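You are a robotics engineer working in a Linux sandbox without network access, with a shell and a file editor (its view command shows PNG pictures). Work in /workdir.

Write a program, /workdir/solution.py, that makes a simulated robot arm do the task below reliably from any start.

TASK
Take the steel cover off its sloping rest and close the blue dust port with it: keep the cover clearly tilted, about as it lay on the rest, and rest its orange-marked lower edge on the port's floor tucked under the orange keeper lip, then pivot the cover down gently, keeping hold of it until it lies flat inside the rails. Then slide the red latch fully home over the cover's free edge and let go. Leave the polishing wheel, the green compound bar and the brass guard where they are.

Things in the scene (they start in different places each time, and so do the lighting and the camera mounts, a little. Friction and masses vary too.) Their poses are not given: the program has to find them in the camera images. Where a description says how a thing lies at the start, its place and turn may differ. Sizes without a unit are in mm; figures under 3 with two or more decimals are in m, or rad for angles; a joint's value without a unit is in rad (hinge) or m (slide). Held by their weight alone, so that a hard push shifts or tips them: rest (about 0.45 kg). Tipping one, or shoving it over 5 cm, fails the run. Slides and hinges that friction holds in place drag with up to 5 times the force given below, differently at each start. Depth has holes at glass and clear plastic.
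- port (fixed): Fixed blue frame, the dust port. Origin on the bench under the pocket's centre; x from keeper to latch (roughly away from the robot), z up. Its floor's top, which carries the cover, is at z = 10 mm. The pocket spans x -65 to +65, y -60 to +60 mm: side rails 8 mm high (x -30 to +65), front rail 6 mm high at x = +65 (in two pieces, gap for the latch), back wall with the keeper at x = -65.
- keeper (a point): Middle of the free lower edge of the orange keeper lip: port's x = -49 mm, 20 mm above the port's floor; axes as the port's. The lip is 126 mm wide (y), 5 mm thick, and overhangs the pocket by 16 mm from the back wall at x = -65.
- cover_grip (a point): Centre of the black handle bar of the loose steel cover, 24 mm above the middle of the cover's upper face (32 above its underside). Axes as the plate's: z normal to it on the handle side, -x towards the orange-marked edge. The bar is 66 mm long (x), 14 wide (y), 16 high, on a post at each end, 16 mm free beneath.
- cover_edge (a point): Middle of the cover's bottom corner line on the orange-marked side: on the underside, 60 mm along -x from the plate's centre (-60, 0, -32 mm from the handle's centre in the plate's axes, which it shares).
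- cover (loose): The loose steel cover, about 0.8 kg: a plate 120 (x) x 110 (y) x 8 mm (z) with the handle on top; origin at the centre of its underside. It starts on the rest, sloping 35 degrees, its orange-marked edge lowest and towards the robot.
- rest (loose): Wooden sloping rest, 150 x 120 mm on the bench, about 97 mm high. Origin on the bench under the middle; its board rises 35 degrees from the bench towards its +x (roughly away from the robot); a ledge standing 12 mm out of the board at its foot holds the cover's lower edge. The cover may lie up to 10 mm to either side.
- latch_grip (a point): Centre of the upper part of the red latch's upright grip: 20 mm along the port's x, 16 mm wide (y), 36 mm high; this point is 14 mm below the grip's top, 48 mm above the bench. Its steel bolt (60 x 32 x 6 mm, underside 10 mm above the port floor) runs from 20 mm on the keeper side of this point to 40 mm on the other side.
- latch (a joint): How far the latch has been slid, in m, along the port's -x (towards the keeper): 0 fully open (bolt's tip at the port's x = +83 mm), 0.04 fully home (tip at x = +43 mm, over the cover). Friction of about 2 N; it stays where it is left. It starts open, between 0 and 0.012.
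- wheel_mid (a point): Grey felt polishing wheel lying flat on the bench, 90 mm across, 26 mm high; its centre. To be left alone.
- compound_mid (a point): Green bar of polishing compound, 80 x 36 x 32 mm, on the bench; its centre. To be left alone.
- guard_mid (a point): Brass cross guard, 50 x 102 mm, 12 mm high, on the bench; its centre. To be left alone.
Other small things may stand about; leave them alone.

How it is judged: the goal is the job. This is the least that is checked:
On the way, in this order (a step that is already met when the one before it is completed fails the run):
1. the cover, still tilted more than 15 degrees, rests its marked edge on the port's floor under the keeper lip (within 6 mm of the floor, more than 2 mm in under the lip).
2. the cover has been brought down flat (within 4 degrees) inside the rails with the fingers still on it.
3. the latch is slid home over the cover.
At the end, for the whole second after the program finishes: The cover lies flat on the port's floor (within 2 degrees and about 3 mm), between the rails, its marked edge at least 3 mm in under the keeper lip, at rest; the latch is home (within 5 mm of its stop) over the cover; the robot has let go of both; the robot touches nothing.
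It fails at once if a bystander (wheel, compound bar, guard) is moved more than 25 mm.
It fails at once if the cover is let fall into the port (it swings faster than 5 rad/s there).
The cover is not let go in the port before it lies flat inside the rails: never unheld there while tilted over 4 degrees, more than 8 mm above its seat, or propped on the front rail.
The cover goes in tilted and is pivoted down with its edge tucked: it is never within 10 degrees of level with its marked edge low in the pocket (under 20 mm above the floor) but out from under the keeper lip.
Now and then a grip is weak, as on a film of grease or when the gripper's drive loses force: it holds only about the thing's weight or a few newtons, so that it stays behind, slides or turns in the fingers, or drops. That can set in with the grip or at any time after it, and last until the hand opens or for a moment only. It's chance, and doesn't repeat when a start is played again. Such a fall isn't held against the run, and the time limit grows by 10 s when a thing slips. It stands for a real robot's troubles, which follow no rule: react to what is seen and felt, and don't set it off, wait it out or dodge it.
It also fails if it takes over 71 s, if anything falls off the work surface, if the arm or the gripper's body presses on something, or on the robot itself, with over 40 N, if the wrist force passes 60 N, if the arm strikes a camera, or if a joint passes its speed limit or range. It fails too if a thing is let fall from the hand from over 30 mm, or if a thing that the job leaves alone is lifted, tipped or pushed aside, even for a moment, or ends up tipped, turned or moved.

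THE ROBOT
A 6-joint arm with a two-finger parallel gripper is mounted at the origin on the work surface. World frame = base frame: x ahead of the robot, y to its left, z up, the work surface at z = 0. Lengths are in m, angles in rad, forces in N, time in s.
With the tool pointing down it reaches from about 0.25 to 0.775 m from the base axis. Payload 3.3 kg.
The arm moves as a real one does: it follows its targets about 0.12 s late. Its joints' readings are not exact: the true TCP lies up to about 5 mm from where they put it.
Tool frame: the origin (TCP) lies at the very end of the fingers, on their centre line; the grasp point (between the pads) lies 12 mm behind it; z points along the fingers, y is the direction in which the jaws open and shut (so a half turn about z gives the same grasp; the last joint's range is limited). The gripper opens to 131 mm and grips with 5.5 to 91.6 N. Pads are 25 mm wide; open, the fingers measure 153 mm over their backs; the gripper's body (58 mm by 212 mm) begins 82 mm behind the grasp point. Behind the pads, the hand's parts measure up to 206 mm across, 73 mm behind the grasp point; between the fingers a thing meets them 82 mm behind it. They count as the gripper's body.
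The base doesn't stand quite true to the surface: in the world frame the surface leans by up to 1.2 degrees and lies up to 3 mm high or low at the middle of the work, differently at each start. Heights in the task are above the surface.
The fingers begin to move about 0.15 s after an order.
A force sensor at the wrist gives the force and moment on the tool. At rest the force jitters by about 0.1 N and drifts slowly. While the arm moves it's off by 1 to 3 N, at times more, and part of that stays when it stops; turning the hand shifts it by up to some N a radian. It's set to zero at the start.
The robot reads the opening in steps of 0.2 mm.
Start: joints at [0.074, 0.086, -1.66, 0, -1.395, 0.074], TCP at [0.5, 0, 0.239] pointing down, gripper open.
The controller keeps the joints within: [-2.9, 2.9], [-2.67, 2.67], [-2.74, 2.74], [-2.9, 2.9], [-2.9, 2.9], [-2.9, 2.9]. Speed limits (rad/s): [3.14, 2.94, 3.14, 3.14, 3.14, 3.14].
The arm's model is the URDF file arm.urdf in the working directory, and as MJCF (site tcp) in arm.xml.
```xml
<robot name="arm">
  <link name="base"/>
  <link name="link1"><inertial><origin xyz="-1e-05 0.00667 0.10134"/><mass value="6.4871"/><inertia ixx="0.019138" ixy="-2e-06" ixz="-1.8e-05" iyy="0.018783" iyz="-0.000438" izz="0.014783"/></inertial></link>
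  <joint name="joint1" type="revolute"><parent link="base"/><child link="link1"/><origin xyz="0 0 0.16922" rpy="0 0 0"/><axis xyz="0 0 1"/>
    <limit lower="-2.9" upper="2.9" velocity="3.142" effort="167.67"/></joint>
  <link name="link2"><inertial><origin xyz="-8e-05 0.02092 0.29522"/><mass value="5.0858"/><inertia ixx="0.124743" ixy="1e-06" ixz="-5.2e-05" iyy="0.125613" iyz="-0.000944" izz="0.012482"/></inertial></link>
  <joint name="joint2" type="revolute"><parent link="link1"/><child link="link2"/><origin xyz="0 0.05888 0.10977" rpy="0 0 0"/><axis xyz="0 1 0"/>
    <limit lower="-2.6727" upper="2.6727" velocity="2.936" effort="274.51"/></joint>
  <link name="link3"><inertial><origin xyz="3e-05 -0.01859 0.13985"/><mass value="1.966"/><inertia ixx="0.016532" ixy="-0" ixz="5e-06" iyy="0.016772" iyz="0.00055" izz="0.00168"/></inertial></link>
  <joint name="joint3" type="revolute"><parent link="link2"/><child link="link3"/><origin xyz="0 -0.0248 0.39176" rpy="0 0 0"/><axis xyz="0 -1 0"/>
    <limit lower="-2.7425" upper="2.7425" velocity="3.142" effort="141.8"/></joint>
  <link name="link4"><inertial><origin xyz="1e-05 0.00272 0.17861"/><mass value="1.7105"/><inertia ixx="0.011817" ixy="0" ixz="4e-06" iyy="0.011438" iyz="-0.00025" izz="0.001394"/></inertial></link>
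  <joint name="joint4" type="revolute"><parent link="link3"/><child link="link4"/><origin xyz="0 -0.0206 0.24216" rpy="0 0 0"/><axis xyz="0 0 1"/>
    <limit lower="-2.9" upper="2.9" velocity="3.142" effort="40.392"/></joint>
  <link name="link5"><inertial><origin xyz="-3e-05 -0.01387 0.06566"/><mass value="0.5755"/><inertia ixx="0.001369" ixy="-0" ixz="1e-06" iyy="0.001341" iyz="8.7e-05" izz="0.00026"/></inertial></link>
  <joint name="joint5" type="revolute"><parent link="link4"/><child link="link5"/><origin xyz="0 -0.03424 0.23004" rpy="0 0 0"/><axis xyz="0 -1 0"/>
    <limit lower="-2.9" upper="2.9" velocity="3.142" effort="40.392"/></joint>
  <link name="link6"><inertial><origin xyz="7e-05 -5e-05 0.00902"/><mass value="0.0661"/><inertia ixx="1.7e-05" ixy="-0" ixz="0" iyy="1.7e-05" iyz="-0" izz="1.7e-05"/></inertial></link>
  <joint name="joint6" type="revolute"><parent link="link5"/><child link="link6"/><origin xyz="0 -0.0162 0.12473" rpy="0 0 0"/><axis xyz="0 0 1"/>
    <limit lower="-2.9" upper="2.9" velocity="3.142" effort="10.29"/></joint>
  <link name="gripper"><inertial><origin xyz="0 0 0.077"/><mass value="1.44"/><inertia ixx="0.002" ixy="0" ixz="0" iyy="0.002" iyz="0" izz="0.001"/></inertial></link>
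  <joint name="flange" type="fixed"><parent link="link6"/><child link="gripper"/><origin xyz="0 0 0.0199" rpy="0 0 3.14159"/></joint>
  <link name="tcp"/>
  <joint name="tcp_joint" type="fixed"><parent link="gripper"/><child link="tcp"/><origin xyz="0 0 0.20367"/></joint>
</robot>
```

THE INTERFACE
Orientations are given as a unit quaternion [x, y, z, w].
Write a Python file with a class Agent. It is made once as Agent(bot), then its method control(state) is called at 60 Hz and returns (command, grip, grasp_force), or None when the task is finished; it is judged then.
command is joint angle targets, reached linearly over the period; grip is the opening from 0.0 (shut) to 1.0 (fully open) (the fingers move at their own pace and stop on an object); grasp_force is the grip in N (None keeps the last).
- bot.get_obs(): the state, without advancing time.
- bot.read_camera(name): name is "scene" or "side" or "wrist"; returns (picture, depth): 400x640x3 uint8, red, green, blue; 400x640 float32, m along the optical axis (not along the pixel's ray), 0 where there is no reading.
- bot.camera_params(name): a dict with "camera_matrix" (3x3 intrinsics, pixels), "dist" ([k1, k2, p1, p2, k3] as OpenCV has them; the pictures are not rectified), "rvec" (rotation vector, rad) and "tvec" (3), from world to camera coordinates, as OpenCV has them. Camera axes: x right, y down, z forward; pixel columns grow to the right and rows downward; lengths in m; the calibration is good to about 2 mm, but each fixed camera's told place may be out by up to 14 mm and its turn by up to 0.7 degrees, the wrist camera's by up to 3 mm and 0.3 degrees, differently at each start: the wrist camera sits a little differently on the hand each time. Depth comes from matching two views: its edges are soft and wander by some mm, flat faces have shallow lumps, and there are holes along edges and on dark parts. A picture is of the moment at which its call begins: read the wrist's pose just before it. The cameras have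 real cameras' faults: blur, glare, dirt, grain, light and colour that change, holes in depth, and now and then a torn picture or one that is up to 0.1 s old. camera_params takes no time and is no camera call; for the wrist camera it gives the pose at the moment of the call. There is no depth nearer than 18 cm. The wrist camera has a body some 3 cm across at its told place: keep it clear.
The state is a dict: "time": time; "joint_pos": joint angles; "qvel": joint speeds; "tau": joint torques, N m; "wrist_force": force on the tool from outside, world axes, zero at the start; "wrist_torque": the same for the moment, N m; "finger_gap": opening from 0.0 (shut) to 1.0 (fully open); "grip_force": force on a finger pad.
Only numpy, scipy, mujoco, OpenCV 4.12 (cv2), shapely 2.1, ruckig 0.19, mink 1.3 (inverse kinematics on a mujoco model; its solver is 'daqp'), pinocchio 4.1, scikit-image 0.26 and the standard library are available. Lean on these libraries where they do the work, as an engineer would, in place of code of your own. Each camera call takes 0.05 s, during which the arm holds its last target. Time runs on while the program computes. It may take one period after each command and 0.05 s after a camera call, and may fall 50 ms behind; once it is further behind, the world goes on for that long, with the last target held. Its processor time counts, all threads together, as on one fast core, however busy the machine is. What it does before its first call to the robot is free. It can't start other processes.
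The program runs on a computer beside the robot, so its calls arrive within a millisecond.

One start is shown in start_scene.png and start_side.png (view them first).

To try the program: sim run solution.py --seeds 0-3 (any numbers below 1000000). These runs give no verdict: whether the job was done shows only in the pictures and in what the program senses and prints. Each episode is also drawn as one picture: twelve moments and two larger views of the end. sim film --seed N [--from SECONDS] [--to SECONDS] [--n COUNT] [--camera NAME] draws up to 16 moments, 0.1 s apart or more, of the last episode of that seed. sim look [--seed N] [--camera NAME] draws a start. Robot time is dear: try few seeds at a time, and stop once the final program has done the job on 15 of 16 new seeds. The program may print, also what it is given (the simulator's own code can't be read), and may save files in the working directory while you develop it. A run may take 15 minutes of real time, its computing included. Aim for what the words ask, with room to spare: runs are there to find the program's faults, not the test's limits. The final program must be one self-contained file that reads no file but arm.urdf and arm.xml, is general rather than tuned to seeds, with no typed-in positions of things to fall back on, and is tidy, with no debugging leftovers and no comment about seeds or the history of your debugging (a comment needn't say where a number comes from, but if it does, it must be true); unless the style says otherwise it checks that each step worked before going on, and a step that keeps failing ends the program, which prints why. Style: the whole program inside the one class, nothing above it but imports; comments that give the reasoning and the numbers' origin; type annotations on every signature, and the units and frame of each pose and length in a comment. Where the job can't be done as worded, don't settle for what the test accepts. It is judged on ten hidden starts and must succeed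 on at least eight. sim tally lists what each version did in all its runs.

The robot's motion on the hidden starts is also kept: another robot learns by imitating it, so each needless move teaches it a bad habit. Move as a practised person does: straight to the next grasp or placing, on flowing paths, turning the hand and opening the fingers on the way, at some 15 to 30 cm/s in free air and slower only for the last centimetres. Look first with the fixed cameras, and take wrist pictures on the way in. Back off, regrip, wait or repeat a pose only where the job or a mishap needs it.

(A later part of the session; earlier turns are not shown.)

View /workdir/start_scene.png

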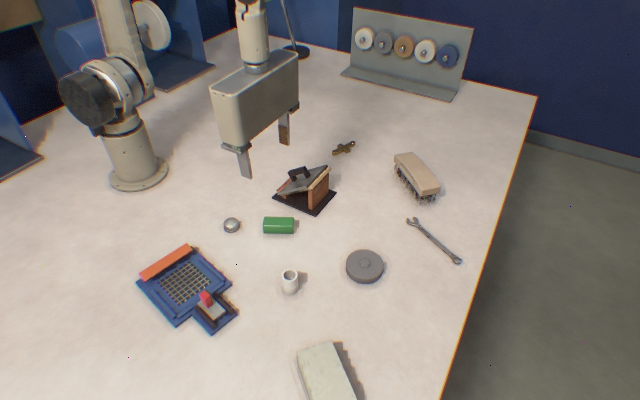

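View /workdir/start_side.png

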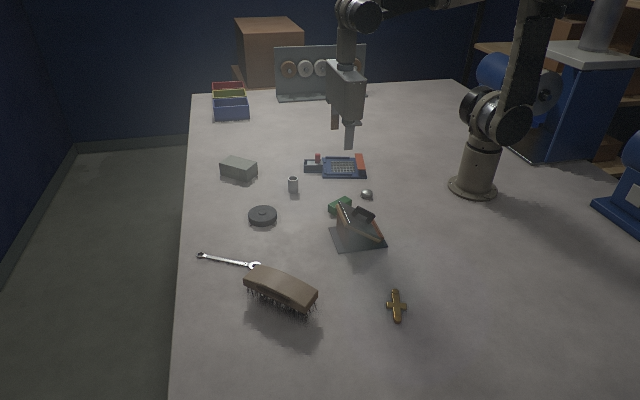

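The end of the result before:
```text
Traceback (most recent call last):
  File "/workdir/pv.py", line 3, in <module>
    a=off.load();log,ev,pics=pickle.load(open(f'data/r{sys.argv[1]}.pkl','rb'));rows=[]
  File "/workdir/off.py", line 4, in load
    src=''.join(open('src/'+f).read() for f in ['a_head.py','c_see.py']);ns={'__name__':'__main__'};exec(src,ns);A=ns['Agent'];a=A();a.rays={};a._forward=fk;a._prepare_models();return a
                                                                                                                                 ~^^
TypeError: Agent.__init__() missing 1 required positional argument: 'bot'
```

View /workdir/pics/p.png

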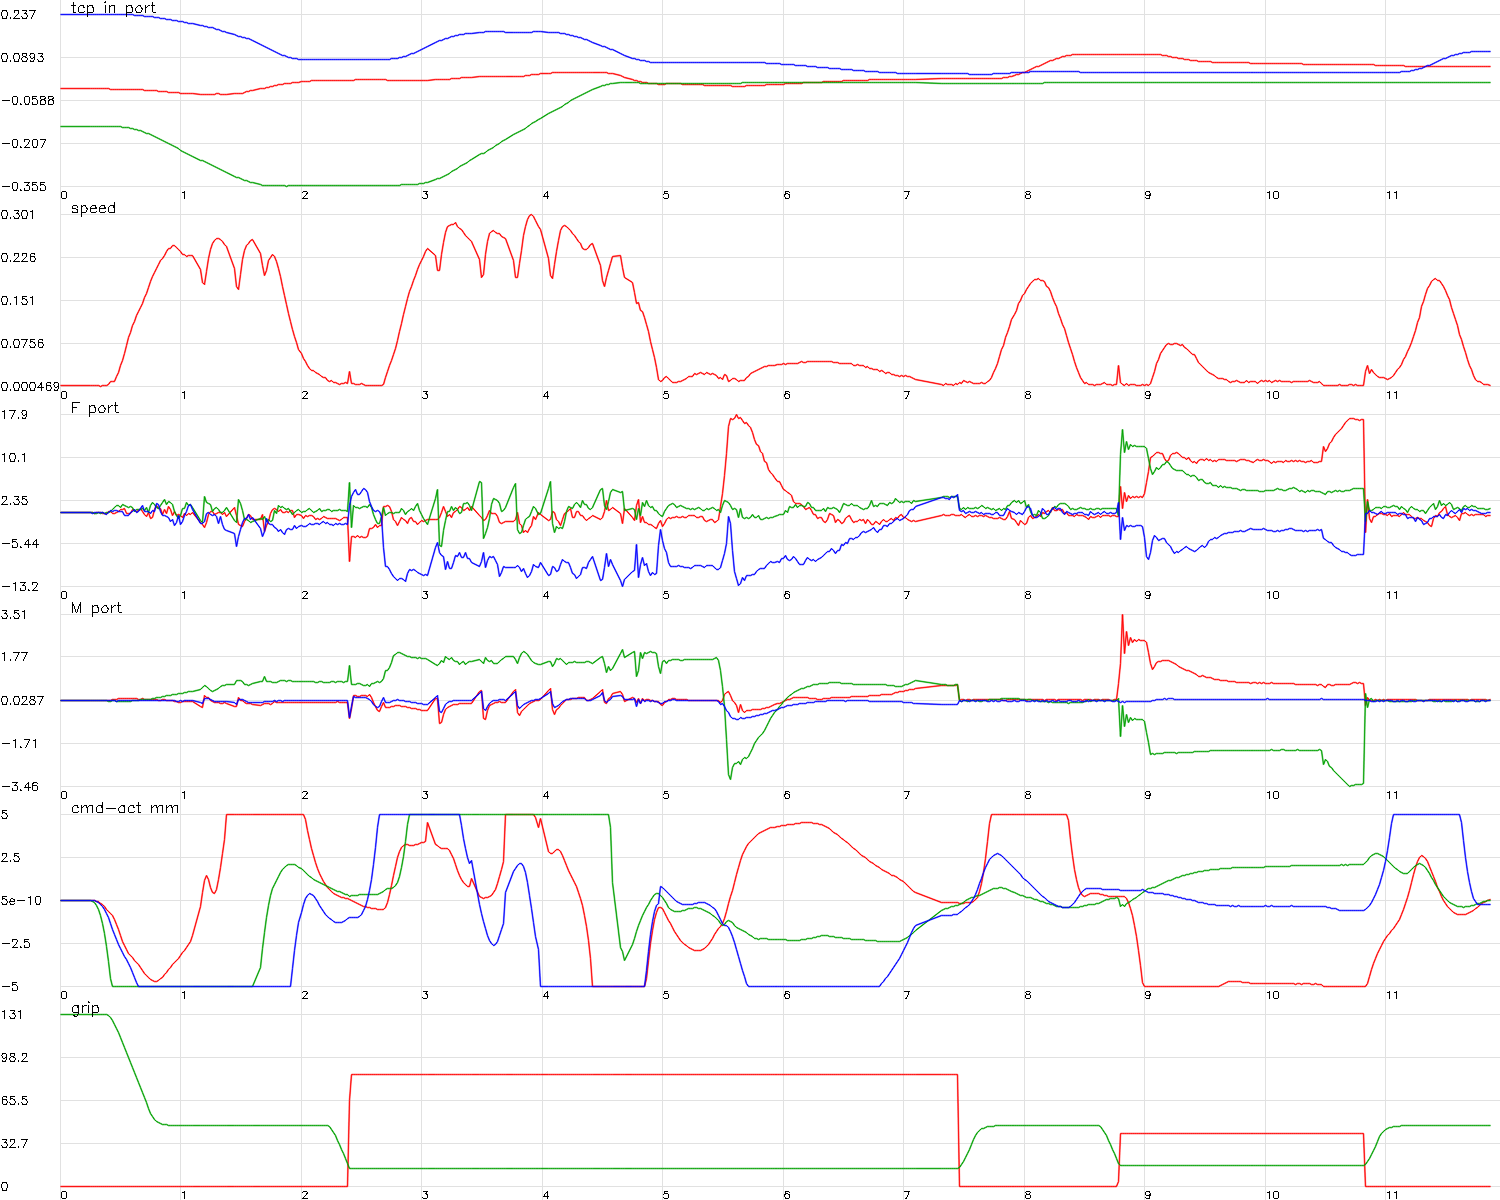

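```bash
cd /workdir; sed -i "s/\['a_head.py','c_see.py'\]/['a_head.py','b_job.py','c_see.py']/; s/a=A();a.rays={};a._forward=fk;a._prepare_models();/a=A(None);a.dbg=lambda *x,**k:None;/" off.py; python pv.py 4 5,6,7,8,9,11 d
```

View /workdir/pics/p.png

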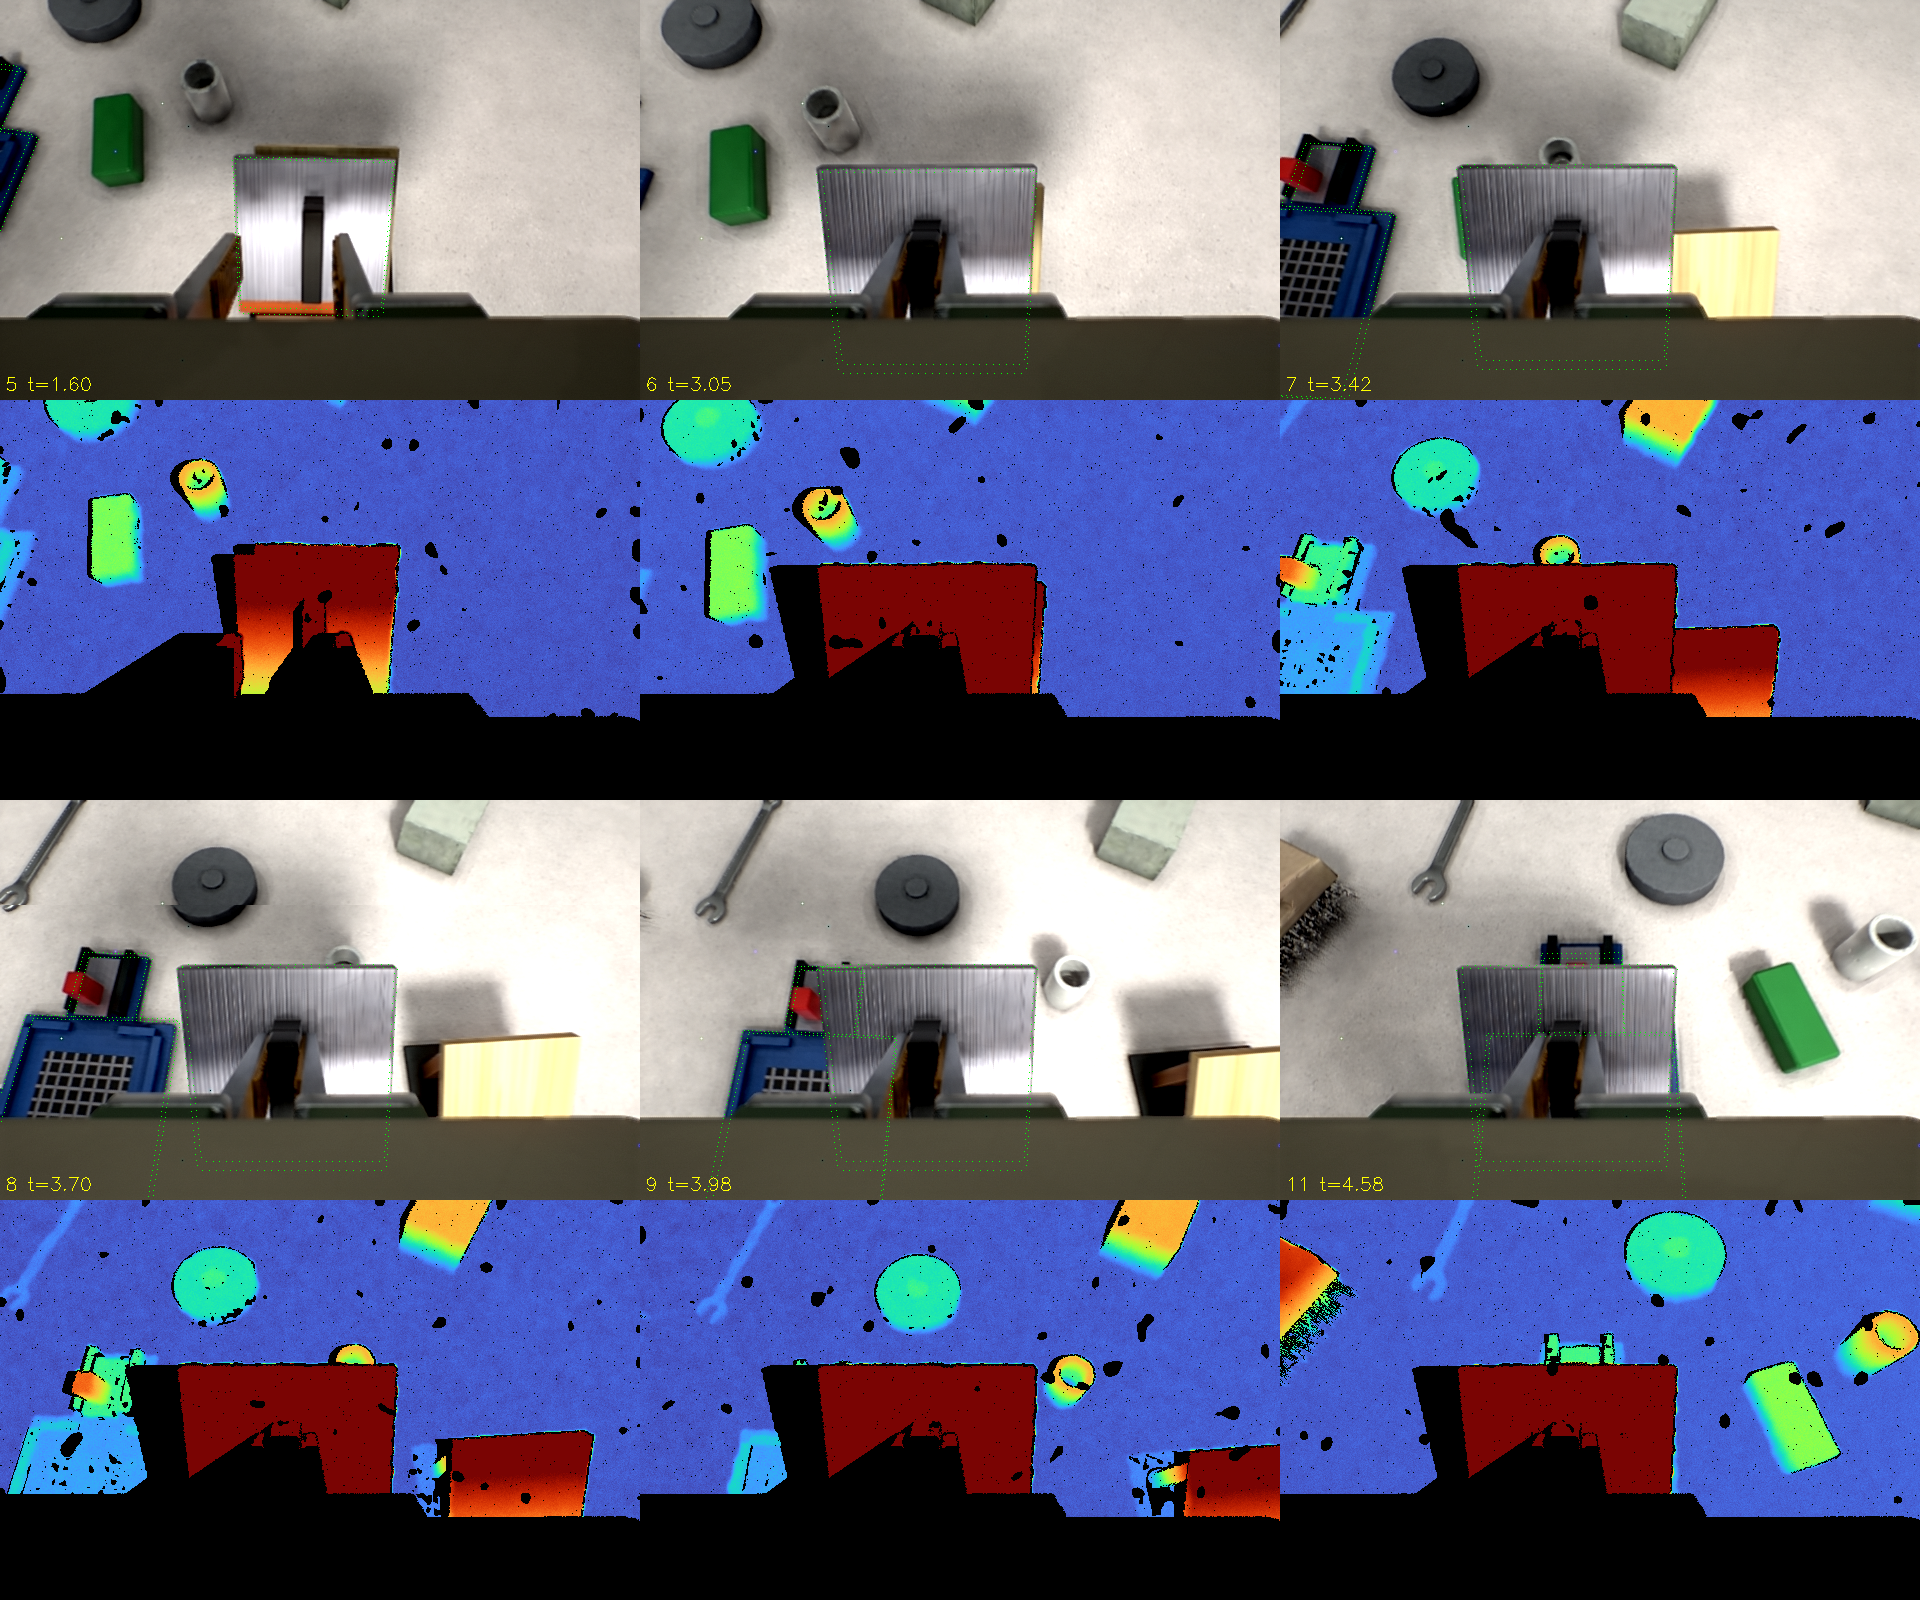

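```bash
cd /workdir; cat > ed.py <<'E'
def rep(fn,a,b):
    t=open('src/'+fn).read(); assert t.count(a)==1,(t.count(a),a); open('src/'+fn,'w').write(t.replace(a,b))
def method(fn,name,new):
    import re
    t=open('src/'+fn).read(); i=t.index('    def '+name+'(');m=re.search(r'\n    (def |@|# ----)',t[i:]);j=i+m.start()+1 if m else len(t)
    open('src/'+fn,'w').write(t[:i]+new.lstrip('\n')+('\n' if new else '')+t[j:])
E
cat > e1.py <<'E'
from ed import *
rep('c_see.py','''        points = self._cloud(view, 6)
        pose = self._level(guess, points[np.linalg.norm(points - guess[:3, 3], axis=1) < 0.3], 0.0, 0.025)
''','''        pose = self._on_bench(view, guess)
''')
rep('c_see.py','''    def _fit_port(''','''    def _on_bench(self, view: View, port: np.ndarray) -> np.ndarray | None:
        """The port's pose, stood on the bench as this picture has it around the port."""
        points = self._cloud(view, 6)
        x, y, _ = self._local(port, points).T
        around = (np.hypot(x, y) < 0.35) & ((np.abs(x - 0.035) > 0.135) | (np.abs(y) > 0.095))
        return self._level(port, points[around], 0.0, 0.016)

    def _fit_port(''')
rep('c_see.py','''    def _prepare_models(''','''    def _find_cover(self, view: View) -> Estimate | None:
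        """Search a whole wrist picture for the cover, wherever it lies with its handle up."""
        bench = self._on_bench(view, self.port.pose)
        points, valid = view.points[::3, ::3].astype(float), view.depth[::3, ::3] > 0
        height = self._local(self.port.pose if bench is None else bench, points)[..., 2]
        raised = valid & (height > 0.004) & (height < 0.15)
        untried = raised.copy()
        for row, col in np.argwhere(raised[::5, ::5]) * 5:
            if not untried[row, col]:
                continue
            # Grow a flat patch from the seed's neighbourhood.
            patch = np.zeros_like(raised)
            patch[max(row - 4, 0):row + 5, max(col - 4, 0):col + 5] = True
            patch &= raised
            for _ in range(3):
                if patch.sum() < 40:
                    break
                centre = points[patch].mean(axis=0)
                spread, axes = np.linalg.eigh(np.cov(points[patch].T))
                normal = axes[:, 0] * np.sign(axes[2, 0])
                if spread[0] > 0.0015 ** 2 or normal[2] < 0.6:
                    break
                flat = raised & (np.abs((points - centre) @ normal) < 0.002)
                labels = cv2.connectedComponents(cv2.dilate(flat.astype(np.uint8), None))[1]
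                patch = flat & (labels == np.bincount(labels[patch]).argmax())
            else:
                untried &= ~patch
                found = self._cover_on(view, points[patch].mean(axis=0), normal)
                if found is not None:
                    return found
        return None

    def _cover_on(self, view: View, centre: np.ndarray, normal: np.ndarray) -> Estimate | None:
        """The cover whose face is the flat patch about centre (m, world frame), if it has the handle."""
        points = self._cloud(view, 1) - centre
        bar = points[(np.abs(points @ normal - 0.032) < 0.004) & (np.linalg.norm(points, axis=1) < 0.07)]
        if len(bar) < 60:
            return None
        bar -= np.outer(bar @ normal, normal)
        bar = bar[np.linalg.norm(bar - np.median(bar, axis=0), axis=1) < 0.042]
        if len(bar) < 60:
            return None
        along = np.linalg.eigh(np.cov(bar.T))[1][:, 2]
        axes = np.c_[along, np.cross(normal, along), normal]
        low, high = np.percentile(bar @ axes, [3, 97], axis=0)
        if not (0.045 < high[0] - low[0] < 0.075 and high[1] - low[1] < 0.02):  # the bar's top is 66 x 14 mm
            return None
        pose = np.eye(4)
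        pose[:3, :3], pose[:3, 3] = axes, centre + axes @ (low + high) / 2 - self.PLATE * normal
        # The marked edge is the redder end.
        strip = np.array([(x, y, self.PLATE) for x in (-0.057, -0.054, -0.051) for y in np.linspace(-0.045, 0.045, 15)])
        ends = [pose, pose @ self._pose(yaw=np.pi)]
        colours = [self._sample(view.colour, self._pixels(view, self._apply(end, strip))[None])[0].astype(float)
                   for end in ends]
        pose = ends[np.argmax([np.mean((c[:, 0] - c[:, 2]) / (c.sum(axis=1) + 30)) for c in colours])]
        return self._fit_cover(view, pose, 0.007) or self.Estimate(
            pose, np.diag(np.square([0.003, 0.002, 0.001, 0.01, 0.01, 0.04])))

    def _prepare_models(''')
method('b_job.py','_find_cover','')
method('b_job.py','_travel','''
    def _travel(self, route: Callable[[], list[np.ndarray]], look: Callable[[float], None] | None = None,
                marks: tuple[float, ...] = (), speed: float = SPEED, arrival: float = 0.0) -> Generator:
        """Follow a spline that rounds off the route's tool poses and ends at the last one.

        The route is asked for anew each period, so the path bends to what the pictures show. look is
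        called, with the way left (m), as that falls below each of the marks (m); a negative mark
        counts from the start. The cruising speed and that on arrival are in m/s.
        """
        start = self.command

        def controls() -> np.ndarray:
            return np.array([np.zeros(6)] + [self._between(start, pose) for pose in route()])

        points = controls()
        eased = points.copy()
        degree = min(3, len(points) - 1)
        knots = np.r_[np.zeros(degree), np.linspace(0, 1, len(points) - degree + 1), np.ones(degree)]
        basis = BSpline(knots, np.eye(len(points)), degree)
        shares = np.linspace(0, 1, 400)
        # Turning counts as way too: 0.15 m a radian.
        steps = np.diff(basis(shares) @ points, axis=0) * [1, 1, 1, 0.15, 0.15, 0.15]
        way = np.r_[0, np.cumsum(np.linalg.norm(steps, axis=1) + 1e-9)]
        pending = sorted(mark % way[-1] for mark in marks if abs(mark) < way[-1])

        planner, plan, profile = ruckig.Ruckig(1), ruckig.InputParameter(1), ruckig.Trajectory(1)
        plan.target_position, plan.max_acceleration, plan.max_jerk = [way[-1] + 0.3 * arrival], [0.6], [4.0]
        while plan.current_position[0] < way[-1] - 1e-6:
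            left, pace = way[-1] - plan.current_position[0], plan.current_velocity[0]
            # Slow down for the last centimetres, and where a joint would pass half its speed limit.
            load = np.max(np.abs(self.joint_speed) / self.SPEED_LIMITS)
            limit = max(0.5 * pace / load, 0.05) if load > 0.25 else speed
            plan.max_velocity = [min(speed, limit, arrival + 3.5 * left if arrival else speed)]
            # The target stands still during a camera call, so it leads by half a call before it and
            # makes up the rest after it; the arm then hardly changes pace.
            due = bool(pending) and left < pending[-1]
            self.dt += due * self.CAMERA_CALL / 2
            planner.calculate(plan, profile)
            plan.current_position, plan.current_velocity, plan.current_acceleration = profile.at_time(
                min(self.dt, profile.duration))
            blend = 1 - np.exp(-self.dt / 0.07)
            eased += blend * (controls() - eased)
            points += blend * (eased - points)
            share = np.interp(plan.current_position[0], way, shares)
            yield from self._move(start @ self._step(basis(share) @ points))
            if np.linalg.norm(self._force(3)) > 28:
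                raise self.Mishap("the hand ran into something")
            if due:
                look(pending.pop())
                self.dt += self.CAMERA_CALL / 2
''')
rep('a_head.py','    PERIOD = 1 / 60\n','    PERIOD = 1 / 60  # s\n    CAMERA_CALL = 0.05  # s\n')
rep('a_head.py','''    CREEP = 0.008  # m/s, when a touch is expected: the arm runs on 1 mm in its 0.12 s of lag
''','''    # m/s, when a touch is expected. The arm runs on 1.5 mm in its lag, and yields at about 3 N/mm.
    CREEP = 0.012
''')
rep('a_head.py','TUCKED_X = -0.059','TUCKED_X = -0.0595')
rep('b_job.py','self._travel(route, self.SPEED, look, (0.17, 0.10, 0.045))','self._travel(route, look, (0.15, 0.075, 0.035), arrival=0.03)')
rep('b_job.py','self._travel(upwards, 0.08, look, (0.03, 0.012))','self._travel(upwards, look, (0.03, 0.012), 0.08, self.CREEP)')
rep('b_job.py','self._travel(across, self.SPEED, look, (0.5, 0.4, 0.31, 0.24, 0.17, 0.06, 0.025, 0.01))','self._travel(across, look, (-0.04, 0.34, 0.26, 0.19, 0.045, 0.02, 0.008), arrival=self.CREEP)')
rep('b_job.py','self._pose(z=-0.04), above], self.SPEED)','self._pose(z=-0.04), above])')
rep('b_job.py','self._travel(lambda: [above], self.SPEED)','self._travel(lambda: [above])')
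method('b_job.py','_seat_cover','''
    def _seat_cover(self) -> Generator:
        """Rest the edge on the floor, slide it under the lip, and pivot the cover down on it."""
        give = np.array([0.0, 0.0, self.HOVER])  # m, port's frame: the edge's offset, found by touch
        x, tilt = self.LANDING_X, self.SLOPE

        def aim() -> np.ndarray:
            return self._at_edge(self._pose(*give + [x, 0, self.FLOOR], tilt=tilt))

        residue = self._between(aim(), self.command)  # a picture's correction, worked in gradually
        free = self._force(12)
        while self._force(2)[2] - free[2] < 3.0 and give[2] > -0.005:  # 3 N: above the error at this pace
            if self._force(2)[2] - free[2] < 1.0:
                free += 0.1 * (self._force(2) - free)
            give[2] -= self.CREEP * self.dt
            residue *= 0.85
            yield from self._move(aim() @ self._step(residue))
        give[2] += self.CREEP * self.LAG
        self.dbg('touch', height=give[2], free=free)

        pictures = [0.5, 1.0, 1.4]  # s: when tucked, and twice more before the rails are reached
        for clock in np.arange(0, 2.1, self.PERIOD):
            # Keep a light load on the floor, and yield to the back wall and the rails.
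            push = self._force(3) - free
            give += np.clip(0.0008 * (push - np.clip(push, [-6, -5, 2], [6, 5, 5])), -0.002, 0.008) * self.dt
            down = self._ease((clock - 0.35) / 1.75)
            # As the plate comes down its upper corner leaves the wall, so the edge can go 1.5 mm further
            # in: too far in only means a light push on the wall, too far out a seat on the front rail.
            x = self.LANDING_X + (self.TUCKED_X - self.LANDING_X) * self._ease(clock / 0.6) - 0.0015 * down
            tilt = self.SLOPE * (1 - down)
            residue *= 0.9
            yield from self._move(aim() @ self._step(residue))
            if pictures and clock >= pictures[0]:
                pictures.pop(0)
                self._watch()
                residue = self._between(aim(), self.command)
        self.dbg('pivoted', give=give.copy())

        flat, depth = self.command, 0.0
        while self._force(2)[2] - free[2] < 10.0 and depth < 0.006:  # until the floor has the whole weight
            depth += self.CREEP * self.dt
            yield from self._move(self._pose(z=-depth) @ flat)
        self.dbg('pressed', depth=depth)
        self._check_seated()
        self.centre = self.held[1, 3]
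        self.held = None
''')
rep('b_job.py','''        def look(_: float) -> None:
            view = self._look("wrist")
            self._track_held(view)
            self._track_port(view)
''','''        def look(_: float) -> None:
            self._watch()
''')
rep('b_job.py','''    def _track_held(''','''    def _watch(self) -> None:
        """Measure the held cover and the port in one picture, so that the camera's errors cancel."""
        view = self._look("wrist")
        self._track_held(view)
        self._track_port(view)

    def _track_held(''')
rep('b_job.py','''            face = self._level(self.port.pose @ self._pose(z=self.FLOOR), points[(x < 0.045) & (y < 0.047) & (y > 0.012)],
                               self.PLATE, 0.02, 60)
            if face is None:
                continue
            offset = self._between(self.port.pose, face)
''','''            port = self._on_bench(view, self.port.pose)
            face = self._level(self.port.pose @ self._pose(z=self.FLOOR),
                               points[(x < 0.045) & (y < 0.047) & (y > 0.012)], self.PLATE, 0.02, 60)
            if port is None or face is None:
                continue
            offset = self._between(port, face)
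''')
method('b_job.py','_slide_latch','''
    def _slide_latch(self) -> Generator:
        """Pass from the handle to the latch's grip, slide it to its stop, let go and check it."""
        yield from self._release()
        start = self.command
        lift = max(0.0, (self._at_latch(self.latch) - start)[2, 3])
        # Handle and grip lie in one line, so the open fingers go straight from one to the other.
        yield from self._travel(lambda: [self._pose(z=lift) @ start, self._at_latch(self.latch, 0.004),
                                         self._at_latch(self.latch)])
        self.squeeze = 40.0
        yield from self._grip(0.016, "latch's grip")

        slid, speed, give, drag = self.latch, 0.0, np.zeros(3), 0.0
        while slid < self.LATCH_TRAVEL + 0.012:
            push = self._force(2)
            # The arm yields to the drag, so the way left is taken from the joints' readings.
            tool = self._local(self.port.pose, self._forward(np.asarray(self.state["joint_pos"]))[:3, 3])
            left = tool[0] - self.LATCH_OPEN_X + self.LATCH_TRAVEL
            if left > 0.005:
                drag += 0.1 * (push[0] - drag)
            # The drag is 10 N at most, and the stop shows as a rise above it.
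            if push[0] > (22 if left > 0.005 else drag + 5) or left < -0.005:
                break
            speed = min(speed + 0.4 * self.dt, 0.07, self.CREEP + 3 * max(left - 0.005, 0))
            slid += speed * self.dt
            give[1:] += np.clip(0.0008 * (push - np.clip(push, -3, 3)), -0.005, 0.005)[1:] * self.dt
            yield from self._move(self._at_latch(slid) @ self._pose(*give * [1, -1, -1]))
        self.dbg('latched', slid=slid, left=left, drag=drag, give=give)
        yield from self._clear_latch()
        if self.latch < self.LATCH_TRAVEL - 0.003:
            raise self.Mishap(f"the latch stopped {1000 * (self.LATCH_TRAVEL - self.latch):.0f} mm short")
''')
E
python e1.py; ./go.sh 0-4; python show.py 0,1,2,3,4 0-99
```

View /workdir/pics/p.png

```text
seed 0: ran (21.47 s, 0.13 s of it while the program computed)
  peaks : {'wrist_N': 53.65, 'joint_speed': 0.59}
    11.6 s: the latch stopped 20 mm short
    14.4 s: the latch stopped 20 mm short
    17.3 s: the latch stopped 20 mm short
    20.1 s: the latch stopped 20 mm short
    Giving up: the same step failed 4 times
seed 1: ran (13.49 s, 0.07 s of it while the program computed)
  peaks : {'wrist_N': 23.97, 'joint_speed': 0.58}
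    The port is closed and latched.
seed 2: ran (13.37 s, 0.08 s of it while the program computed)
  peaks : {'wrist_N': 26.46, 'joint_speed': 0.51}
    The port is closed and latched.
seed 3: ran (12.98 s, 0.17 s of it while the program computed)
  peaks : {'wrist_N': 24.39, 'joint_speed': 0.61}
    The port is closed and latched.
seed 4: ran (12.67 s, 0.08 s of it while the program computed)
  peaks : {'wrist_N': 28.8, 'joint_speed': 0.58}
    The port is closed and latched.
5 run
seed 0 max cpu [0.0362 0.0395 0.0456 0.1302] median 0.0
 0.00 fuse fit=_fit_port d=[ 0.7 -2.3 -0.  -0.   0.  -1.7] sd=[0.4 0.3 0.2] pic=2
 0.00 fuse fit=_fit_cover d=[-6.1 -7.9  1.9 -0.2  0.1 -1.1] sd=[0.5 0.4 0.6] pic=2
 1.44 fuse fit=_fit_cover d=[ 4.6  9.2 -0.5 -0.2  0.1 -0.5] sd=[0.4 0.4 0.5] pic=3
 1.74 fuse fit=_fit_cover d=[ 4.8  6.7  0.8 -0.2 -0.  -0.2] sd=[0.5 0.4 0.6] pic=4
 1.91 fuse fit=_fit_cover d=[ 2.9  3.1  2.5 -0.2 -0.1  0.3] sd=[0.6 0.4 0.6] pic=5
 2.96 held slip=[ 2.5 -1.6  1.3  0.1 -0.1  0.3]
 2.96 fuse fit=_fit_port d=None sd=None pic=6
 3.59 held slip=[ 2.6 -1.4  1.2 -0.  -0.1  0.4]
 3.59 fuse fit=_fit_port d=[-0.1 -1.4 -0.5  0.  -0.   1.1] sd=[0.8 1.1 0.5] pic=7
 3.98 held slip=[ 2.  -1.7  1.3  0.  -0.   0.8]
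 3.98 fuse fit=_fit_port d=[ 0.7 -2.1 -0.8 -0.1 -0.   0.3] sd=[0.8 0.9 0.6] pic=8
 4.34 held slip=[ 2.1 -1.6  1.2  0.  -0.1  0.6]
 4.34 fuse fit=_fit_port d=[ 1.  -3.4 -0.5 -0.1 -0.   0.6] sd=[2.  1.8 1.9] pic=9
 4.92 held slip=[ 1.5 -1.6  1.2  0.  -0.2  0.3]
 4.92 fuse fit=_fit_port d=None sd=None pic=10
 5.06 held slip=[ 1.5 -1.6  1.2  0.  -0.   0.3]
 5.06 fuse fit=_fit_port d=[-8.6 -3.5  0.5 -0.1 -0.   0.2] sd=[0.9 0.9 0.6] pic=11
 5.14 held slip=[ 1.5 -1.5  1.2  0.1 -0.1  0.2]
 5.14 fuse fit=_fit_port d=[-4.5  0.4 -2.  -0.1 -0.   0.1] sd=[0.7 0.8 0.5] pic=12
 5.88 touch height=-3.6 free=[ 2.4 -0.1 -6.3]
 6.39 held slip=[ 4.  -1.5  1.  -0.3 -1.6  0.1]
 6.39 fuse fit=_fit_port d=[-3.3  0.  -1.7 -0.   0.  -0.1] sd=[0.8 0.5 0.4] pic=13
 6.94 held slip=[ 7.2 -1.6  0.4 -0.7 -4.3 -0.5]
 6.94 fuse fit=_fit_port d=[-0.6  0.3  0.3  0.   0.  -0.1] sd=[0.5 0.5 0.3] pic=14
 7.39 held slip=[ 4.5 -1.6  0.1 -0.6 -4.2 -0.6]
 7.39 fuse fit=_fit_port d=[ 1.1  0.6  1.1  0.1  0.  -0.1] sd=[0.6 0.5 0.3] pic=15
 8.12 pivoted give=[ 8.2 -0.   1.7]
 8.12 pressed depth=0.
 8.12 fuse fit=_fit_port d=[-6.6  0.9  1.5  0.1  0.  -0.4] sd=[0.5 0.4 0.3] pic=16
 8.12 seated offset=[ 0.   0.  10.  -0.1 -0.2  0. ]
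10.44 latched slid=40.7 left=9.4 drag=13.7 give=[ 0.   1.3 -0.8]
11.62 fuse fit=_fit_port d=[-1.8  0.5 -0.4  0.1 -0.  -0.2] sd=[0.5 0.5 0.3] pic=17
11.62 latch seen latch=20.5
11.62 fuse fit=_fit_port d=[-0.   0.2 -0.1  0.1 -0.   0.1] sd=[0.5 0.5 0.3] pic=18
11.62 latch seen latch=20.6
13.22 latched slid=32. left=19.3 drag=7.4 give=[0.  0.1 0.7]
14.41 fuse fit=_fit_port d=[-0.6  0.1  0.1  0.   0.  -0.1] sd=[0.4 0.5 0.3] pic=19
14.41 latch seen latch=19.7
14.41 fuse fit=_fit_port d=None sd=None pic=20
14.41 fuse fit=_fit_port d=[ 0.   0.1  0.1  0.   0.  -0.2] sd=[0.4 0.5 0.3] pic=21
14.41 latch seen latch=20.7
16.07 latched slid=33. left=19.2 drag=9. give=[0.  0.3 0.3]
17.26 fuse fit=_fit_port d=[ 0.1  0.  -0.1  0.  -0.  -0.1] sd=[0.4 0.5 0.3] pic=22
17.26 latch seen latch=20.2
17.26 fuse fit=_fit_port d=[-0.2  0.1  0.1  0.   0.  -0. ] sd=[0.4 0.5 0.3] pic=23
17.26 latch seen latch=19.7
18.88 latched slid=32.4 left=20.1 drag=9.1 give=[0.  0.2 0.3]
20.06 fuse fit=_fit_port d=[-0.1 -0.  -0.   0.  -0.  -0. ] sd=[0.4 0.5 0.3] pic=24
20.06 latch seen latch=20.1
seed 1 max cpu [0.0236 0.0242 0.0255 0.1324] median 0.0
 0.00 fuse fit=_fit_port d=[-1.9  0.3  0.   0.  -0.   0.3] sd=[0.3 0.3 0.2] pic=2
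 0.00 fuse fit=_fit_cover d=[-13.    0.5   1.9   0.4   0.3   0.8] sd=[0.6 0.5 0.8] pic=2
 1.48 fuse fit=_fit_cover d=None sd=None pic=3
 1.77 fuse fit=_fit_cover d=[ 3.  -1.8 -1.6 -0.2 -0.1  0.9] sd=[1.1 0.4 0.8] pic=4
 1.94 fuse fit=_fit_cover d=[ 0.2 -0.7  0.4 -0.   0.1 -0.7] sd=[2.2 0.5 0.9] pic=5
 2.98 held slip=[11.2  1.5 -0.5  0.  -0.2 -0.1]
 2.98 fuse fit=_fit_port d=[ 2.7 -3.2  1.  -0.2  0.1 -0.5] sd=[0.7 4.9 2.1] pic=6
 3.56 held slip=[11.3  1.7 -0.5  0.  -0.2 -0.2]
 3.56 fuse fit=_fit_port d=[-2.6  1.   0.2 -0.   0.  -0.1] sd=[0.5 0.9 0.5] pic=7
 3.89 held slip=[11.3  1.6 -0.4  0.  -0.2 -0.2]
 3.89 fuse fit=_fit_port d=[ 1.6  2.  -0.4  0.  -0.  -0.7] sd=[0.5 0.6 0.3] pic=8
 4.29 held slip=[13.3  1.7 -0.4  0.  -0.1 -0.4]
 4.29 fuse fit=_fit_port d=[-0.4  1.  -0.2  0.  -0.   0.2] sd=[0.7 0.8 0.5] pic=9
 5.01 held slip=[13.3  1.6 -0.5 -0.  -0.1 -0.2]
 5.01 fuse fit=_fit_port d=None sd=None pic=10
 5.12 held slip=[13.3  1.5 -0.5  0.  -0.2 -0.1]
 5.12 fuse fit=_fit_port d=[-2.9 -0.2  0.3  0.  -0.1  0.6] sd=[0.9 0.8 0.5] pic=11
 5.21 held slip=[12.9  1.6 -0.5  0.  -0.2 -0.3]
 5.21 fuse fit=_fit_port d=[-0.9 -0.5 -0.7  0.  -0.   0.5] sd=[0.9 0.7 0.4] pic=12
 5.81 touch height=-1.8 free=[-0.6  0.1 -8.8]
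 6.33 held slip=[11.7  1.5 -0.4  0.1 -0.3  0.6]
 6.33 fuse fit=_fit_port d=[ 1.7 -0.1 -0.6  0.  -0.   0.2] sd=[0.4 0.4 0.2] pic=13
 6.88 held slip=[12.   1.5 -0.5  0.1 -0.5  1. ]
 6.88 fuse fit=_fit_port d=[ 0.2 -0.1 -0.3  0.  -0.   0. ] sd=[0.4 0.4 0.2] pic=14
 7.33 held slip=[11.6  1.7 -0.5  0.1 -0.4  0.1]
 7.33 fuse fit=_fit_port d=[ 0.3 -0.3  0.3  0.  -0.   0. ] sd=[0.5 0.3 0.2] pic=15
 8.06 pivoted give=[2.1 0.  0.3]
 8.11 pressed depth=0.6
 8.11 fuse fit=_fit_port d=[ 0.6 -0.3  0.7  0.1 -0.   0.1] sd=[0.5 0.3 0.3] pic=16
 8.11 seated offset=[ 0.   0.   9.9 -0.1 -0.1  0. ]
10.96 latched slid=45.4 left=-0.1 drag=7.5 give=[ 0.  -2.3 -0.6]
12.14 fuse fit=_fit_port d=[ 4.5 -0.1  0.4  0.   0.   0. ] sd=[0.5 0.4 0.3] pic=17
12.14 latch seen latch=42.9
seed 2 max cpu [0.0247 0.025  0.0255 0.1497] median 0.0
 0.00 fuse fit=_fit_port d=[ -5.7 -13.7  -0.2  -0.    0.    0.8] sd=[0.5 0.3 0.3] pic=2
 0.00 fuse fit=_fit_cover d=[-2.5 -9.9 -0.6  0.8  0.1  0.9] sd=[0.6 0.4 0.7] pic=2
 1.47 fuse fit=_fit_cover d=[ 3.   9.6 -2.3 -0.2  0.1 -0. ] sd=[0.4 0.7 0.7] pic=3
 1.77 fuse fit=_fit_cover d=[ 3.5  6.4  0.5  0.2 -0.2 -0.8] sd=[0.5 0.3 0.4] pic=4
 1.93 fuse fit=_fit_cover d=[ 2.3  3.1  1.5  0.  -0.  -0.7] sd=[0.5 0.4 0.5] pic=5
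 2.98 held slip=[ 3.5 -1.   0.6 -0.2 -0.3 -0.1]
 2.98 fuse fit=_fit_port d=None sd=None pic=6
 4.13 held slip=[ 3.4 -1.2  0.6 -0.1  0.   0.1]
 4.13 fuse fit=_fit_port d=[-4.9 -0.  -1.7  0.1  0.   0. ] sd=[0.8 1.  0.6] pic=7
 4.47 held slip=[ 3.4 -1.1  0.6 -0.1 -0.2  0. ]
 4.47 fuse fit=_fit_port d=None sd=None pic=8
 4.73 held slip=[ 3.4 -1.2  0.6 -0.1 -0.   0.3]
 4.73 fuse fit=_fit_port d=[ -6.7 -11.4   0.4  -0.    0.   -0.1] sd=[1.1 1.1 0.8] pic=9
 5.32 held slip=[ 3.3 -1.   0.6 -0.1 -0.1 -0.1]
 5.32 fuse fit=_fit_port d=[10.3  2.2  1.6 -0.1 -0.  -0.4] sd=[1.  5.7 2.3] pic=10
 5.45 held slip=[ 3.2 -1.1  0.6 -0.  -0.1  0.1]
 5.45 fuse fit=_fit_port d=[ 1.8 -1.3  2.6 -0.   0.  -0.2] sd=[1.2 0.7 0.4] pic=11
 5.53 held slip=[ 3.6 -1.2  0.5 -0.1 -0.3  0.1]
 5.53 fuse fit=_fit_port d=[ 2.3 -0.5  1.9 -0.  -0.  -0.3] sd=[0.8 0.6 0.3] pic=12
 5.60 touch height=4.4 free=[ 1.9  1.4 -6.1]
 6.12 held slip=[ 3.7 -1.1  0.5 -0.2 -0.5 -0.1]
 6.12 fuse fit=_fit_port d=[ 1.2  0.1  0.5 -0.  -0.  -0.3] sd=[0.4 0.4 0.3] pic=13
 6.67 held slip=[ 4.  -1.2  0.4 -0.3 -0.8 -0.1]
 6.67 fuse fit=_fit_port d=[ 0.2  0.6  0.5 -0.   0.  -0.2] sd=[0.4 0.4 0.3] pic=14
 7.12 held slip=[ 1.6 -1.1  0.4 -0.2 -0.5  0.1]
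 7.12 fuse fit=_fit_port d=[ 0.1  0.7  0.8 -0.  -0.  -0.1] sd=[0.4 0.4 0.2] pic=15
 7.85 pivoted give=[2.4 0.  0.5]
 8.00 pressed depth=1.8
 8.00 fuse fit=_fit_port d=[-0.   0.7  1.2 -0.  -0.  -0.1] sd=[0.5 0.3 0.3] pic=16
 8.00 seated offset=[ 0.  -0.   9.9  0.  -0.1 -0. ]
10.83 latched slid=46.9 left=-0.2 drag=9.1 give=[ 0.   2.2 -0.9]
12.02 fuse fit=_fit_port d=[-0.1  0.3  0.4  0.   0.  -0.2] sd=[0.5 0.4 0.3] pic=17
12.02 latch seen latch=39.1
seed 3 max cpu [0.0255 0.0258 0.0414 0.1517] median 0.0
 0.00 fuse fit=_fit_port d=[ 1.1 -0.1  0.  -0.   0.  -2.5] sd=[0.4 0.3 0.2] pic=2
 0.00 fuse fit=_fit_cover d=[ 1.5 -3.  -2.6  0.1  0.5 -0.1] sd=[0.6 0.3 0.5] pic=2
 1.25 fuse fit=_fit_cover d=[ 1.9 -2.1 -1.1 -0.5 -0.6  0.3] sd=[0.4 0.3 0.4] pic=3
 1.62 fuse fit=_fit_cover d=[ 3.  -2.1 -0.1  0.1  0.1  0.1] sd=[0.5 0.5 0.7] pic=4
 1.80 fuse fit=_fit_cover d=[ 3.4 -1.3  0.7  0.  -0.2  0.1] sd=[0.4 0.4 0.6] pic=5
 2.83 held slip=[ 2.  -0.5  0.   0.  -0.1  0. ]
 2.83 fuse fit=_fit_port d=[-0.2 -3.9  0.7 -0.1  0.  -0.2] sd=[0.6 0.3 0.2] pic=6
 2.98 held slip=[ 2.  -0.4  0.   0.1 -0.1 -0. ]
 2.98 fuse fit=_fit_port d=[ 0.  -0.   0.8 -0.1 -0.  -0.1] sd=[0.6 0.3 0.2] pic=7
 3.30 held slip=[ 2.  -0.4  0.   0.1  0.  -0.1]
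 3.30 fuse fit=_fit_port d=[-1.3  1.3  0.1 -0.   0.  -0.1] sd=[0.4 0.3 0.2] pic=8
 3.60 held slip=[ 2.  -0.4 -0.1  0.1 -0.1 -0. ]
 3.60 fuse fit=_fit_port d=[ 0.7  2.  -0.2  0.   0.   0.2] sd=[0.6 0.4 0.3] pic=9
 4.55 held slip=[ 1.9 -0.5  0.   0.1  0.   0. ]
 4.55 fuse fit=_fit_port d=[-7.8  2.3  0.6  0.1 -0.   0.2] sd=[0.7 1.2 0.8] pic=10
 4.68 held slip=[ 1.9 -0.5  0.   0.1  0.   0.1]
 4.68 fuse fit=_fit_port d=[ 6.6 -0.   0.3  0.  -0.   0.1] sd=[1.  0.8 0.4] pic=11
 4.77 held slip=[ 1.8 -0.6  0.   0.1  0.   0.2]
 4.77 fuse fit=_fit_port d=[ 3.3  0.3  3.   0.  -0.   0.2] sd=[1.  0.8 0.4] pic=12
 5.08 touch height=1.6 free=[-1.1  0.1 -9. ]
 5.60 held slip=[ 1.7 -0.8 -0.4  0.3 -1.2  1.4]
 5.60 fuse fit=_fit_port d=[ 5.1 -0.3  2.5  0.   0.   0.1] sd=[0.4 0.5 0.3] pic=13
 6.15 held slip=[ 1.6 -0.2 -0.6  0.3 -1.7  0.2]
 6.15 fuse fit=_fit_port d=[ 0.7  0.   0.4  0.  -0.   0. ] sd=[0.4 0.4 0.3] pic=14
 6.60 held slip=[ 1.3 -0.2 -0.6  0.3 -1.6 -0.2]
 6.60 fuse fit=_fit_port d=[0.9 0.2 0.5 0.  0.  0. ] sd=[0.4 0.4 0.3] pic=15
 7.33 pivoted give=[2.  0.  2.2]
 7.65 pressed depth=3.8
 7.65 fuse fit=_fit_port d=[ 0.8 -0.   0.6  0.  -0.   0. ] sd=[0.6 0.4 0.3] pic=16
 7.65 seated offset=[ 0.   0.  10.1 -0.   0.  -0. ]
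10.38 latched slid=43.2 left=-0.7 drag=3.5 give=[ 0.  -1.7 -0.3]
11.57 fuse fit=_fit_port d=[ 0.6 -0.3  0.1  0.  -0.   0.6] sd=[0.4 0.5 0.3] pic=17
11.57 latch seen latch=39.3
seed 4 max cpu [0.0246 0.0247 0.0289 0.1212] median 0.0
 0.00 fuse fit=_fit_port d=[ 1.8  1.  -0.  -0.  -0.   0.6] sd=[0.4 0.3 0.2] pic=2
 0.00 fuse fit=_fit_cover d=[-4.9  0.4  1.1  1.8 -0.2  2.6] sd=[0.4 0.3 0.5] pic=2
 1.20 fuse fit=_fit_cover d=[ 3.1  0.3 -0.4 -0.1  0.3 -0.3] sd=[0.4 0.4 0.5] pic=3
 1.50 fuse fit=_fit_cover d=[1.8 1.3 0.2 0.3 0.  0.3] sd=[0.4 0.4 0.5] pic=4
 1.67 fuse fit=_fit_cover d=[ 0.8  1.5  0.6 -0.1  0.1 -0.4] sd=[0.4 0.6 0.7] pic=5
 2.70 held slip=[ 2.5 -0.5  0.2  0.  -0.2  0.2]
 2.70 fuse fit=_fit_port d=None sd=None pic=6
 3.10 held slip=[ 3.4  0.1  0.2  0.  -0.1 -1.3]
 3.10 fuse fit=_fit_port d=[ 1.3 -0.2  0.2 -0.   0.   0.8] sd=[0.7 0.7 0.4] pic=7
 3.42 held slip=[ 3.4  0.1  0.2  0.  -0.2 -1.1]
 3.42 fuse fit=_fit_port d=[ 0.9 -1.5  0.  -0.1  0.   0.3] sd=[0.7 1.1 0.6] pic=8
 3.70 held slip=[ 4.6 -0.7  0.2  0.  -0.1  0.2]
 3.70 fuse fit=_fit_port d=[-5.9  5.9 -0.  -0.1 -0.   0.4] sd=[0.8 1.  0.6] pic=9
 4.28 held slip=[ 2.8 -0.4  0.2  0.  -0.2 -0.1]
 4.28 fuse fit=_fit_port d=None sd=None pic=10
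 4.40 held slip=[ 3.6  0.3  0.2  0.  -0.2 -0.9]
 4.40 fuse fit=_fit_port d=[-4.6 -4.9  0.7 -0.1  0.  -0.2] sd=[0.7 0.9 0.6] pic=11
 4.50 held slip=[ 2.8 -0.2  0.2  0.1 -0.3 -0.3]
 4.50 fuse fit=_fit_port d=[ 8.2  0.3 -0.7 -0.1  0.  -0.1] sd=[0.8 0.7 0.4] pic=12
 4.58 touch height=4.2 free=[  1.1   2.5 -11.5]
 5.10 held slip=[ 5.3  0.2 -0.2 -0.3 -1.9 -1.1]
 5.10 fuse fit=_fit_port d=[ 6.1  0.4  1.6 -0.  -0.  -0.2] sd=[0.4 0.4 0.3] pic=13
 5.65 held slip=[ 4.7 -0.  -0.6 -0.4 -2.6 -1. ]
 5.65 fuse fit=_fit_port d=[ 0.7  0.5 -0.7 -0.  -0.  -0.1] sd=[0.4 0.4 0.3] pic=14
 6.10 held slip=[ 4.8 -0.3 -0.6 -0.4 -2.7 -1.2]
 6.10 fuse fit=_fit_port d=[-0.   0.7 -0.3  0.1 -0.  -0.1] sd=[0.5 0.4 0.3] pic=15
 6.83 pivoted give=[2.  0.  3.1]
 7.27 pressed depth=5.2
 7.27 fuse fit=_fit_port d=[-1.6  1.1  0.2  0.1  0.  -0.4] sd=[0.6 0.4 0.3] pic=16
 7.27 seated offset=[ 0.   0.   9.9 -0.  -0.2  0. ]
10.13 latched slid=47.2 left=-0.6 drag=9.4 give=[ 0.   2.5 -1. ]
11.32 fuse fit=_fit_port d=[-0.2 -0.3 -0.   0.1 -0.   0.3] sd=[0.4 0.5 0.3] pic=17
11.32 latch seen latch=37.8
```

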